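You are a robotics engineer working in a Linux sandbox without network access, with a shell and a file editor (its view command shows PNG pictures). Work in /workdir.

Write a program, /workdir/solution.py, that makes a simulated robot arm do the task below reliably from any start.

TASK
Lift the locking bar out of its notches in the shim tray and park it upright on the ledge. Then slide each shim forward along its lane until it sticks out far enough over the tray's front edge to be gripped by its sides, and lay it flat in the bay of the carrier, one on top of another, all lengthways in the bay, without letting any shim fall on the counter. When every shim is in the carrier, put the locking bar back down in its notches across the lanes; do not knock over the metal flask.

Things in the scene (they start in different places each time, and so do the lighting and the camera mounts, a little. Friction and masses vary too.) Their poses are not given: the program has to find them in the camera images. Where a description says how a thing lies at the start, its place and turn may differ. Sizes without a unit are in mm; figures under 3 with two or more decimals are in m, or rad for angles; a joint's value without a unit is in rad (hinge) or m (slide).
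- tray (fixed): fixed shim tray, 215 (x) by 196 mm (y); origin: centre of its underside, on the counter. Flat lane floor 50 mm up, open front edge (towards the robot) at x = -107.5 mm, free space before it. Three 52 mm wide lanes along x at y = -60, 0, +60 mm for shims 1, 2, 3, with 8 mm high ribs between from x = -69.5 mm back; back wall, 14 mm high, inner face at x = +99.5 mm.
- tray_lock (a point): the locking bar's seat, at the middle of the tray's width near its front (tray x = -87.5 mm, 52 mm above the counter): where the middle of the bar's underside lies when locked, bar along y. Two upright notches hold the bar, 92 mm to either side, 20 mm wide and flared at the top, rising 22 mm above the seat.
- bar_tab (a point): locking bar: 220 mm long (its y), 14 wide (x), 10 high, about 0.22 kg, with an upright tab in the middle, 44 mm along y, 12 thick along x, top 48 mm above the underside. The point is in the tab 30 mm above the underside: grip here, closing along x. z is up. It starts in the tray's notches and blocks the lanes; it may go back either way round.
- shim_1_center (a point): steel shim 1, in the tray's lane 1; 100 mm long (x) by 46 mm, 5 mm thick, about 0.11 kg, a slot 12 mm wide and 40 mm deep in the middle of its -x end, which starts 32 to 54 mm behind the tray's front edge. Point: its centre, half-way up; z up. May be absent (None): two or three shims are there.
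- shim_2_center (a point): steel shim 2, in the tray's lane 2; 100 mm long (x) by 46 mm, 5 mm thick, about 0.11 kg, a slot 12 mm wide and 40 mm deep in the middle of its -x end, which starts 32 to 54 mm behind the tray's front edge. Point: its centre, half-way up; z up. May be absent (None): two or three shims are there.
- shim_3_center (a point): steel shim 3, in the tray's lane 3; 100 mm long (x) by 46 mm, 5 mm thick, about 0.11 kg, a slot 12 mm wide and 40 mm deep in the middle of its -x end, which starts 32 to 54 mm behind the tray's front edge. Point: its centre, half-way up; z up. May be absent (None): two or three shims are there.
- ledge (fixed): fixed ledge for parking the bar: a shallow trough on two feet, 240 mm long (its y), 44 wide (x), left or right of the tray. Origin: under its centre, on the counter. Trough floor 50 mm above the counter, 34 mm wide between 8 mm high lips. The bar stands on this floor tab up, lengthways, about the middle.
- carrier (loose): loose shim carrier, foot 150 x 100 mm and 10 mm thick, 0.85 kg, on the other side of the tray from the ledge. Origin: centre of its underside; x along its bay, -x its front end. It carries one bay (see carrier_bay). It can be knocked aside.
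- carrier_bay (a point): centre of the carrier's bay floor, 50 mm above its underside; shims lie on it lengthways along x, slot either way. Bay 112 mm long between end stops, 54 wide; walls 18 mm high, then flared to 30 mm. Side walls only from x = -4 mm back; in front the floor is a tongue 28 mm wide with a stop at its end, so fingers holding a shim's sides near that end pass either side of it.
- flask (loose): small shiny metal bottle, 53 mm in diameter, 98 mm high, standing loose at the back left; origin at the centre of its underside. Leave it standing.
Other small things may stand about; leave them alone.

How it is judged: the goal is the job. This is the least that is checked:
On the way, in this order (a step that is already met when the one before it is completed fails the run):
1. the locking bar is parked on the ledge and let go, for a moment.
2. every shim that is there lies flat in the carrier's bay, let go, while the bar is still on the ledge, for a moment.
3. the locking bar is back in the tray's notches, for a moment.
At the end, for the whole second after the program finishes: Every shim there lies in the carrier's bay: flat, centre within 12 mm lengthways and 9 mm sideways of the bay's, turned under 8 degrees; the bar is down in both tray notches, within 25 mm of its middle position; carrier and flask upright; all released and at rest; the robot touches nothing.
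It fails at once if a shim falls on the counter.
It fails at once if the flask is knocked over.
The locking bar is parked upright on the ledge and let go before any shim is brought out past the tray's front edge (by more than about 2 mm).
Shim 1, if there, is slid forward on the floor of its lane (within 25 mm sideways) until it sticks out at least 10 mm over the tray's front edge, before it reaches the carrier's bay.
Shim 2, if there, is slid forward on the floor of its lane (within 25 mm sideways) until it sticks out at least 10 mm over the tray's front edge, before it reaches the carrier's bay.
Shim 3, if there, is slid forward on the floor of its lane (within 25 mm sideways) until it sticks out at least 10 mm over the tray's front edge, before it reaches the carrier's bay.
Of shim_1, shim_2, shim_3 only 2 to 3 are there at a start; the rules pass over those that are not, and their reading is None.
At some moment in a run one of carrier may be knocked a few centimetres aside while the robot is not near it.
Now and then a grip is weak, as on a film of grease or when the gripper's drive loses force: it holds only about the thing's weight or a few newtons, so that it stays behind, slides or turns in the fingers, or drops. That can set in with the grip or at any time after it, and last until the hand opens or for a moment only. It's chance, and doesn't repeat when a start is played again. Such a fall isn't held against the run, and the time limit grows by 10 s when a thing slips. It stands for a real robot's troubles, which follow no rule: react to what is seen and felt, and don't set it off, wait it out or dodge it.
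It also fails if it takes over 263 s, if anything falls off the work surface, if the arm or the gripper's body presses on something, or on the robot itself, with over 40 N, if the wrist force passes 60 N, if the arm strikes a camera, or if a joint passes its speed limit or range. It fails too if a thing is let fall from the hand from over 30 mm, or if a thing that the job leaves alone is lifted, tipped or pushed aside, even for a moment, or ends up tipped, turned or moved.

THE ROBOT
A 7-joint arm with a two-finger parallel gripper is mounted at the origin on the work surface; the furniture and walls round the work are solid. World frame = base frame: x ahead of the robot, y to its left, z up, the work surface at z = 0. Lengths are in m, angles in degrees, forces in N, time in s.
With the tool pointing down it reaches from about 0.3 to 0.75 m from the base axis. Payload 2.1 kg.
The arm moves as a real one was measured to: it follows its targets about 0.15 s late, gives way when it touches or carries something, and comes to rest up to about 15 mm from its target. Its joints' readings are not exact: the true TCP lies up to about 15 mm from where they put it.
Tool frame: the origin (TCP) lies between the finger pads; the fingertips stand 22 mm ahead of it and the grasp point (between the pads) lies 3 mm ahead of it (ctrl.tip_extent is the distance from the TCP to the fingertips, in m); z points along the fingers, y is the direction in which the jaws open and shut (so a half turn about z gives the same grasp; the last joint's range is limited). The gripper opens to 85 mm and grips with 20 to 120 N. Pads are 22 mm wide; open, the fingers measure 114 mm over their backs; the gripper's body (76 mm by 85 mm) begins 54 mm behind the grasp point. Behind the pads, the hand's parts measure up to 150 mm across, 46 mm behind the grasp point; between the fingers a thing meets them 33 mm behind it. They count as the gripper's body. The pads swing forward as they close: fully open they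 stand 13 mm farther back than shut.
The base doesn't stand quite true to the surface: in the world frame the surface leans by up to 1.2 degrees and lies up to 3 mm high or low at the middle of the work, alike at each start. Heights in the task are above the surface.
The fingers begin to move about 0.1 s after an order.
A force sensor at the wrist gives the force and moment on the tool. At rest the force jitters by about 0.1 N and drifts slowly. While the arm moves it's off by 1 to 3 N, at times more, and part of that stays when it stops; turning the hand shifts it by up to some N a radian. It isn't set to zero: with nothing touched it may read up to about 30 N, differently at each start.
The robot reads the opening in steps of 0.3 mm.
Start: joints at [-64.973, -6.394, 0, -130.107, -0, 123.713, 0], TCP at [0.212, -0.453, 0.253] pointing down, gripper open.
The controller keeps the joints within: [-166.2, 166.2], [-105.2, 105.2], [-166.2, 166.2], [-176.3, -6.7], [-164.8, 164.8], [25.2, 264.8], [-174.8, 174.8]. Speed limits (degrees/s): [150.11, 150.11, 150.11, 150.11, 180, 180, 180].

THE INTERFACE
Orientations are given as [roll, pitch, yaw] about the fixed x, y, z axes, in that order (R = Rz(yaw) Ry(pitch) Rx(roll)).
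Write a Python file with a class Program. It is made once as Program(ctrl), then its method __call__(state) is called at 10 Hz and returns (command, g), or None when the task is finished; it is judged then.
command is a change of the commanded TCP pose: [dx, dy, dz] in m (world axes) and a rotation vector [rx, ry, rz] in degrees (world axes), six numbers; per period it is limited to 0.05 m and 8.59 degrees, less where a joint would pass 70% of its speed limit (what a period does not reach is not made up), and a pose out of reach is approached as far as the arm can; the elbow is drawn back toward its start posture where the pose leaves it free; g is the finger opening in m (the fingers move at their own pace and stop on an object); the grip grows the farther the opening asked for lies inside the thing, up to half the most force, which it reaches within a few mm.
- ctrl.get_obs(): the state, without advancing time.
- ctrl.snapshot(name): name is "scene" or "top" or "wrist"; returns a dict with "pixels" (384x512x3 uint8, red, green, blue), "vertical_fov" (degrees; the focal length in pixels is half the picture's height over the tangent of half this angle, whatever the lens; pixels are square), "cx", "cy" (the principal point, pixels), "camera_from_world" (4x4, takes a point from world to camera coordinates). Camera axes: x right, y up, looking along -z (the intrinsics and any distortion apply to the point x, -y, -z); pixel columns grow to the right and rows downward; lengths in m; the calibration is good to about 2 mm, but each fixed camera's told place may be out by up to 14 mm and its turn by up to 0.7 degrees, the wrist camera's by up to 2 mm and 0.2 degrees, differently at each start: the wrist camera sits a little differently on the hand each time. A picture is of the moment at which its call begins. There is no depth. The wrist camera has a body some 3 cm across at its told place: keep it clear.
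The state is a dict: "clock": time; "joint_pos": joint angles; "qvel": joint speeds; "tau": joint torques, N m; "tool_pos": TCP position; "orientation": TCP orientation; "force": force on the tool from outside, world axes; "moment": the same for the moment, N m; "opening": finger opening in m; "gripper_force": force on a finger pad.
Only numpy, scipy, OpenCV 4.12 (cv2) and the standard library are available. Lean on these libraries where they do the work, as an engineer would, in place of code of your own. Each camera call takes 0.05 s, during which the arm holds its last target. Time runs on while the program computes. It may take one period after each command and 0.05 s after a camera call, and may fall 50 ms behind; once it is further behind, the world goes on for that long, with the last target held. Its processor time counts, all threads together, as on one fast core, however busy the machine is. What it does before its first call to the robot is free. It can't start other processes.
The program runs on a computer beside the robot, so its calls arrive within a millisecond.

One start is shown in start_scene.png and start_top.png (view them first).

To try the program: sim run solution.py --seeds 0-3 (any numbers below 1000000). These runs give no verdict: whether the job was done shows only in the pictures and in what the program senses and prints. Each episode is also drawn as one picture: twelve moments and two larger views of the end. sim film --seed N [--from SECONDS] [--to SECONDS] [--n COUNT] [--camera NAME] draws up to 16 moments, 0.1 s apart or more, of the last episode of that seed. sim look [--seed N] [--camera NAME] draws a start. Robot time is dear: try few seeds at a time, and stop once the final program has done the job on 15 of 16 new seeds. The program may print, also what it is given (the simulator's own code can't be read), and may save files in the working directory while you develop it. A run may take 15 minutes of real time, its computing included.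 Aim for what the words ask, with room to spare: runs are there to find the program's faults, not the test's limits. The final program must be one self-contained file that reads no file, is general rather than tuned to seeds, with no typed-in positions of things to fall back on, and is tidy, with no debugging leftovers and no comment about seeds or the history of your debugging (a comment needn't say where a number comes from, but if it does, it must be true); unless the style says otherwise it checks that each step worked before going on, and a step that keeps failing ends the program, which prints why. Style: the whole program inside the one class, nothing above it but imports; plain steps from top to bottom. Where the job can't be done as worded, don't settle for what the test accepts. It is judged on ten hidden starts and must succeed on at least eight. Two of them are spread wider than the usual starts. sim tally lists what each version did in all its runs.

View /workdir/start_scene.png

View /workdir/start_top.png

```bash
cd /workdir; ls -la; sim --help; nproc; python3 -V
```

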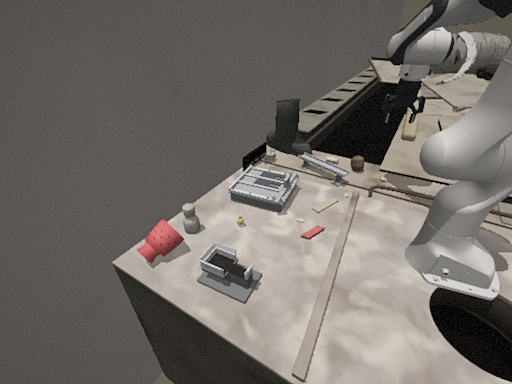

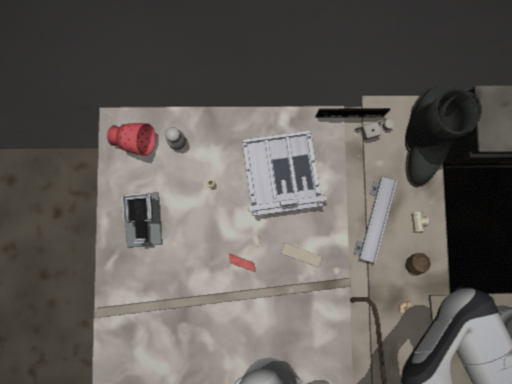

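```text
total 576
drwxr-xr-x  3 agent agent   4096 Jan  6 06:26 .
drwxr-xr-x 23 root  root    4096 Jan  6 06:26 ..
drwxr-xr-x  2 agent agent   4096 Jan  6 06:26 pics
-rw-r--r--  1 agent agent 346160 Jan  1  1970 start_scene.png
-rw-r--r--  1 agent agent 227047 Jan  1  1970 start_top.png
usage: sim [-h] {run,look,film,tally} ...

positional arguments:
  {run,look,film,tally}

options:
  -h, --help            show this help message and exit
4
Python 3.13.15
```

```bash
cd /workdir; for c in run look film tally; do sim $c --help; done; ls pics; python3 -c "import cv2,scipy,numpy;print(cv2.__version__,scipy.__version__,numpy.__version__)"; pip list 2>/dev/null; file start_top.png
```

```bash
cd /workdir; time sim look --seed 1 --camera top; sim look --seed 1 --camera wrist; sim look --seed 2 --camera top; sim look --seed 3 --camera top; ls pics
```

```text
usage: sim run [-h] [--seeds SEEDS] [--film] program

positional arguments:
  program

options:
  -h, --help     show this help message and exit
  --seeds SEEDS
  --film
usage: sim look [-h] [--seed SEED] [--camera CAMERA]

options:
  -h, --help       show this help message and exit
  --seed SEED
  --camera CAMERA
usage: sim film [-h] [--seed SEED] [--from START] [--to STOP] [--n N]
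                [--camera CAMERA]

options:
  -h, --help       show this help message and exit
  --seed SEED
  --from START
  --to STOP
  --n N
  --camera CAMERA
usage: sim tally [-h] [program]

positional arguments:
  program

options:
  -h, --help  show this help message and exit
4.12.0 1.16.1 2.3.5
bash: file: command not found
```

```text
picture: /workdir/pics/look_1.png
picture: /workdir/pics/look_2.png
picture: /workdir/pics/look_3.png
picture: /workdir/pics/look_4.png
look_1.png
look_2.png
look_3.png
look_4.png

real	0m4.873s
user	0m0.027s
sys	0m0.012s
```

View /workdir/pics/look_1.png

View /workdir/pics/look_2.png

View /workdir/pics/look_3.png

View /workdir/pics/look_4.png

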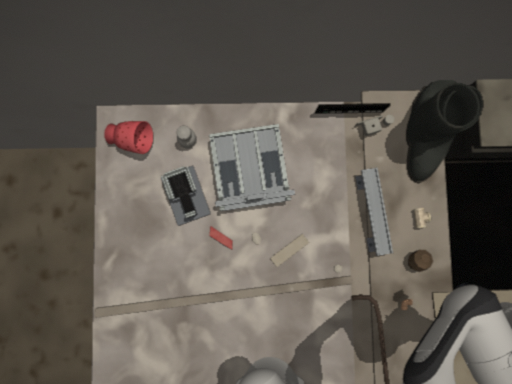

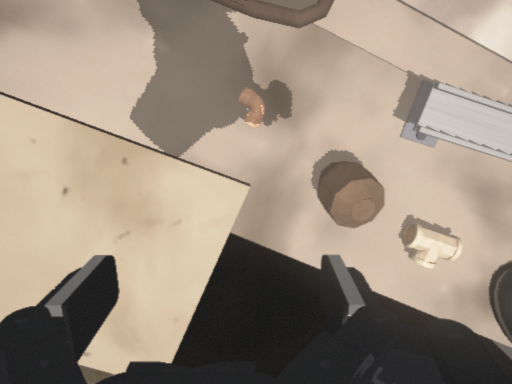

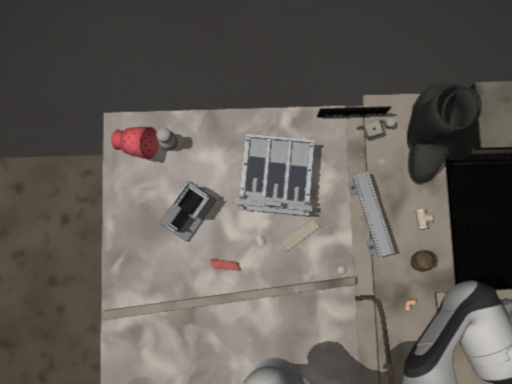

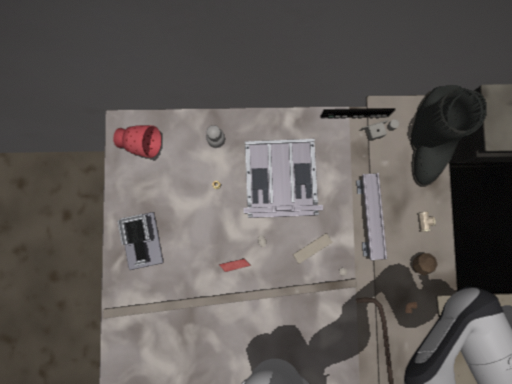

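```bash
cd /workdir; for s in $(seq 4 19); do sim look --seed $s --camera top; done >/dev/null; python3 -c "
import cv2,numpy as np
ims=[cv2.imread(f'pics/look_{i}.png')[60:330,80:470] for i in range(5,21)]
print(cv2.imread('pics/look_5.png').shape)
cv2.imwrite('m.png',np.vstack([np.hstack(ims[i*4:i*4+4]) for i in range(4)]))"
```

View /workdir/m.png

```text
(384, 512, 3)
```

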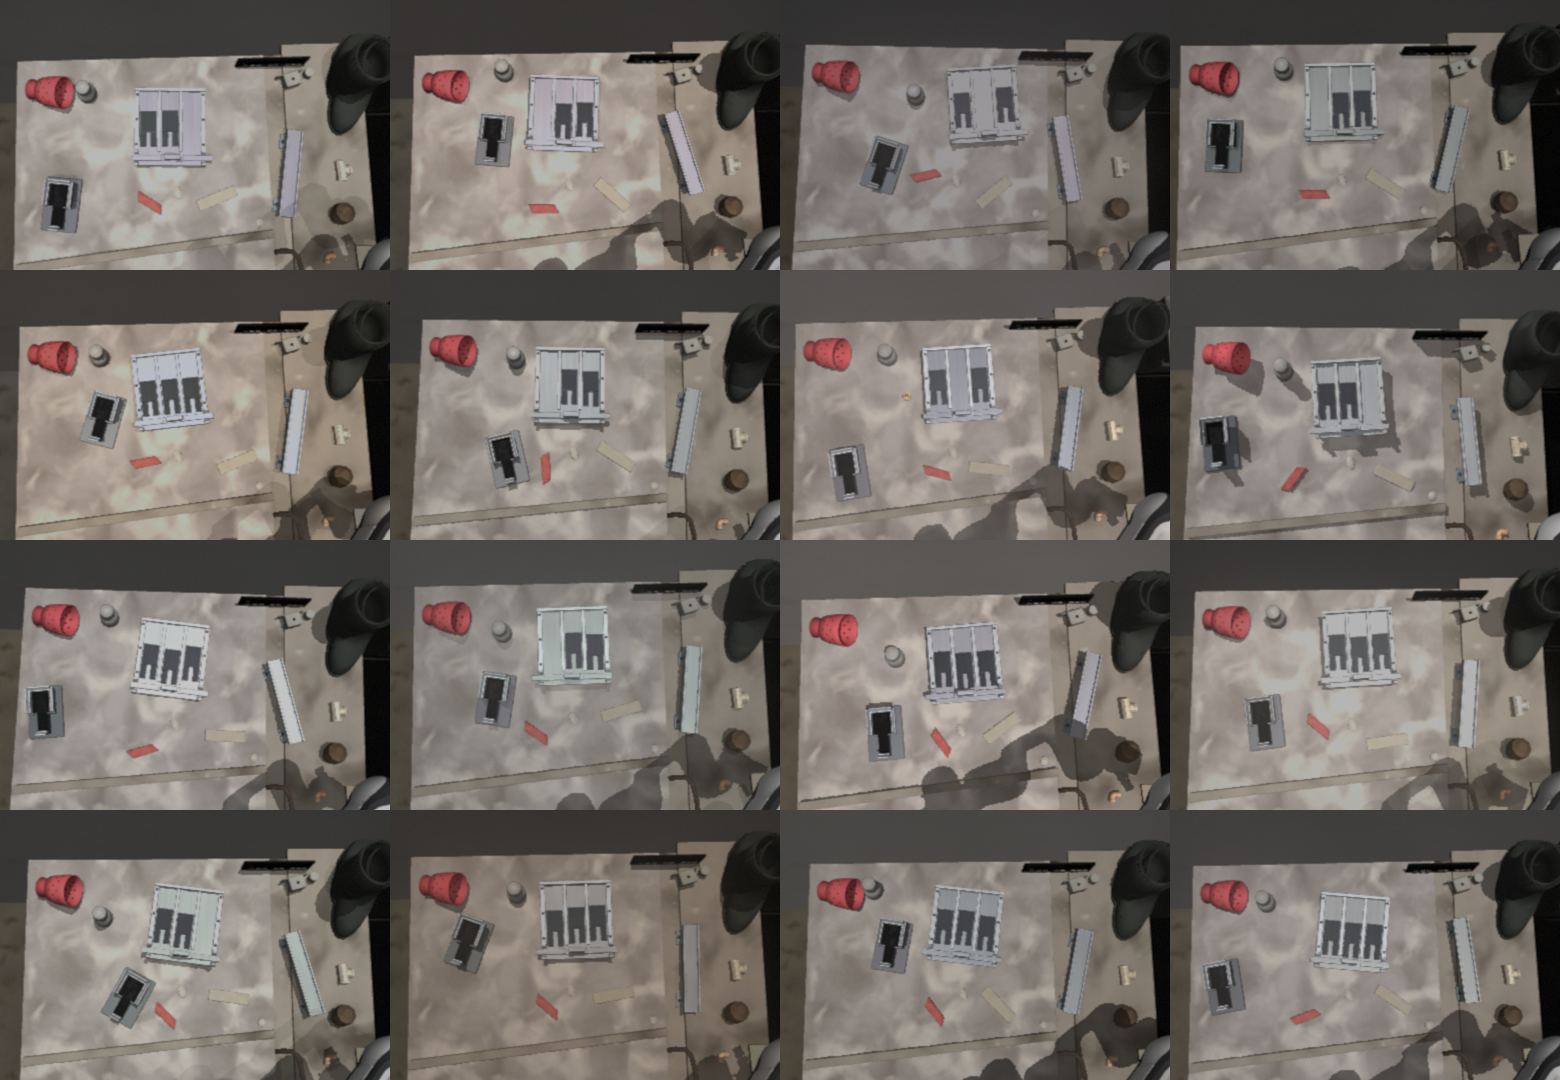

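```bash
cd /workdir; mkdir -p dev data; cat > dev/snap.py <<'E'
import pickle,time,os
class Program:
    def __init__(s,ctrl): s.c=ctrl
    def __call__(s,st):
        d={n:s.c.snapshot(n) for n in("top","scene","wrist")}; d['st']=st
        print({k:v for k,v in d['wrist'].items() if k!='pixels'},st,s.c.tip_extent,[a for a in dir(s.c) if a[0]!='_'])
        print({k:v for k,v in d['top'].items() if k!='pixels'},{k:v for k,v in d['scene'].items() if k!='pixels'})
        pickle.dump(d,open('/workdir/data/start_%d.pkl'%time.time_ns(),'wb'))
        return None
E
time sim run dev/snap.py --seeds 0; ls data pics
```

```text
seed 0: ran (1.45 s)
  peaks (forces smoothed over 0.04 s; joint_speed as a share of its limit): {'wrist_N': 0.04, 'joint_speed': 0.0}
  printed:
    {'vertical_fov': 58.27943559018181, 'cx': 256.20694270547995, 'cy': 193.56515739428704, 'camera_from_world': array([[ 9.06445269e-01,  4.22323233e-01,  2.45590712e-04,
            -1.53076040e-02],
           [-4.05044989e-01,  8.69524788e-01, -2.82604317e-01,
             5.14831037e-01],
           [-1.19563916e-01,  2.56065871e-01,  9.59236540e-01,
            -2.35335310e-01],
           [ 0.00000000e+00,  0.00000000e+00,  0.00000000e+00,
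             1.00000000e+00]])} {'clock': 0.0, 'joint_pos': array([-6.49735692e+01, -6.08219160e+00,  2.79011414e-04, -1.30067443e+02,
           -7.40113102e-06,  1.23721310e+02,  2.70258696e-04]), 'qvel': array([-0.05996063, -0.02958472, -0.03380923, -0.01912745,  0.01683596,
            0.07521401,  0.00465083]), 'tau': array([  0.08019434, -28.24760153,   0.04290258,  23.49675045,
             0.65848053,   2.55026714,  -0.04308798]), 'tool_pos': array([ 0.21147123, -0.45295029,  0.25091921]), 'orientation': array([179.99996306,   0.2639413 , -64.97355805]), 'force': array([ 2.56910254,  4.83607064, -8.0939277 ]), 'moment': array([ 0.14455893, -0.00757955,  0.03945713]), 'gripper_force': 0.0, 'opening': 0.085428} 0.022 ['PlanningError', 'get_obs', 'snapshot', 'tip_extent']
    {'vertical_fov': 43.46421399668838, 'cx': 251.23091809732963, 'cy': 190.46255718250998, 'camera_from_world': array([[-0.00303798, -0.99995853,  0.00858537,  0.06696657],
           [ 0.9916075 , -0.00190272,  0.12927083, -0.5651087 ],
           [-0.12924914,  0.00890604,  0.99157216, -1.32262733],
           [ 0.        ,  0.        ,  0.        ,  1.        ]])} {'vertical_fov': 71.63848391672671, 'cx': 256.9496444033034, 'cy': 191.03093764985886, 'camera_from_world': array([[-0.87162517, -0.48992625, -0.0155512 ,  0.46907923],
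           [ 0.26577647, -0.49902307,  0.82482656, -0.18323993],
           [-0.41186459,  0.71480644,  0.56517193, -0.78580734],
           [ 0.        ,  0.        ,  0.        ,  1.        ]])}
1 run
data:
start_1799216952535405786.pkl

pics:
look_1.png
look_10.png
look_11.png
look_12.png
look_13.png
look_14.png
look_15.png
look_16.png
look_17.png
look_18.png
look_19.png
look_2.png
look_20.png
look_3.png
look_4.png
look_5.png
look_6.png
look_7.png
look_8.png
look_9.png

real	0m5.023s
user	0m0.031s
sys	0m0.016s
```

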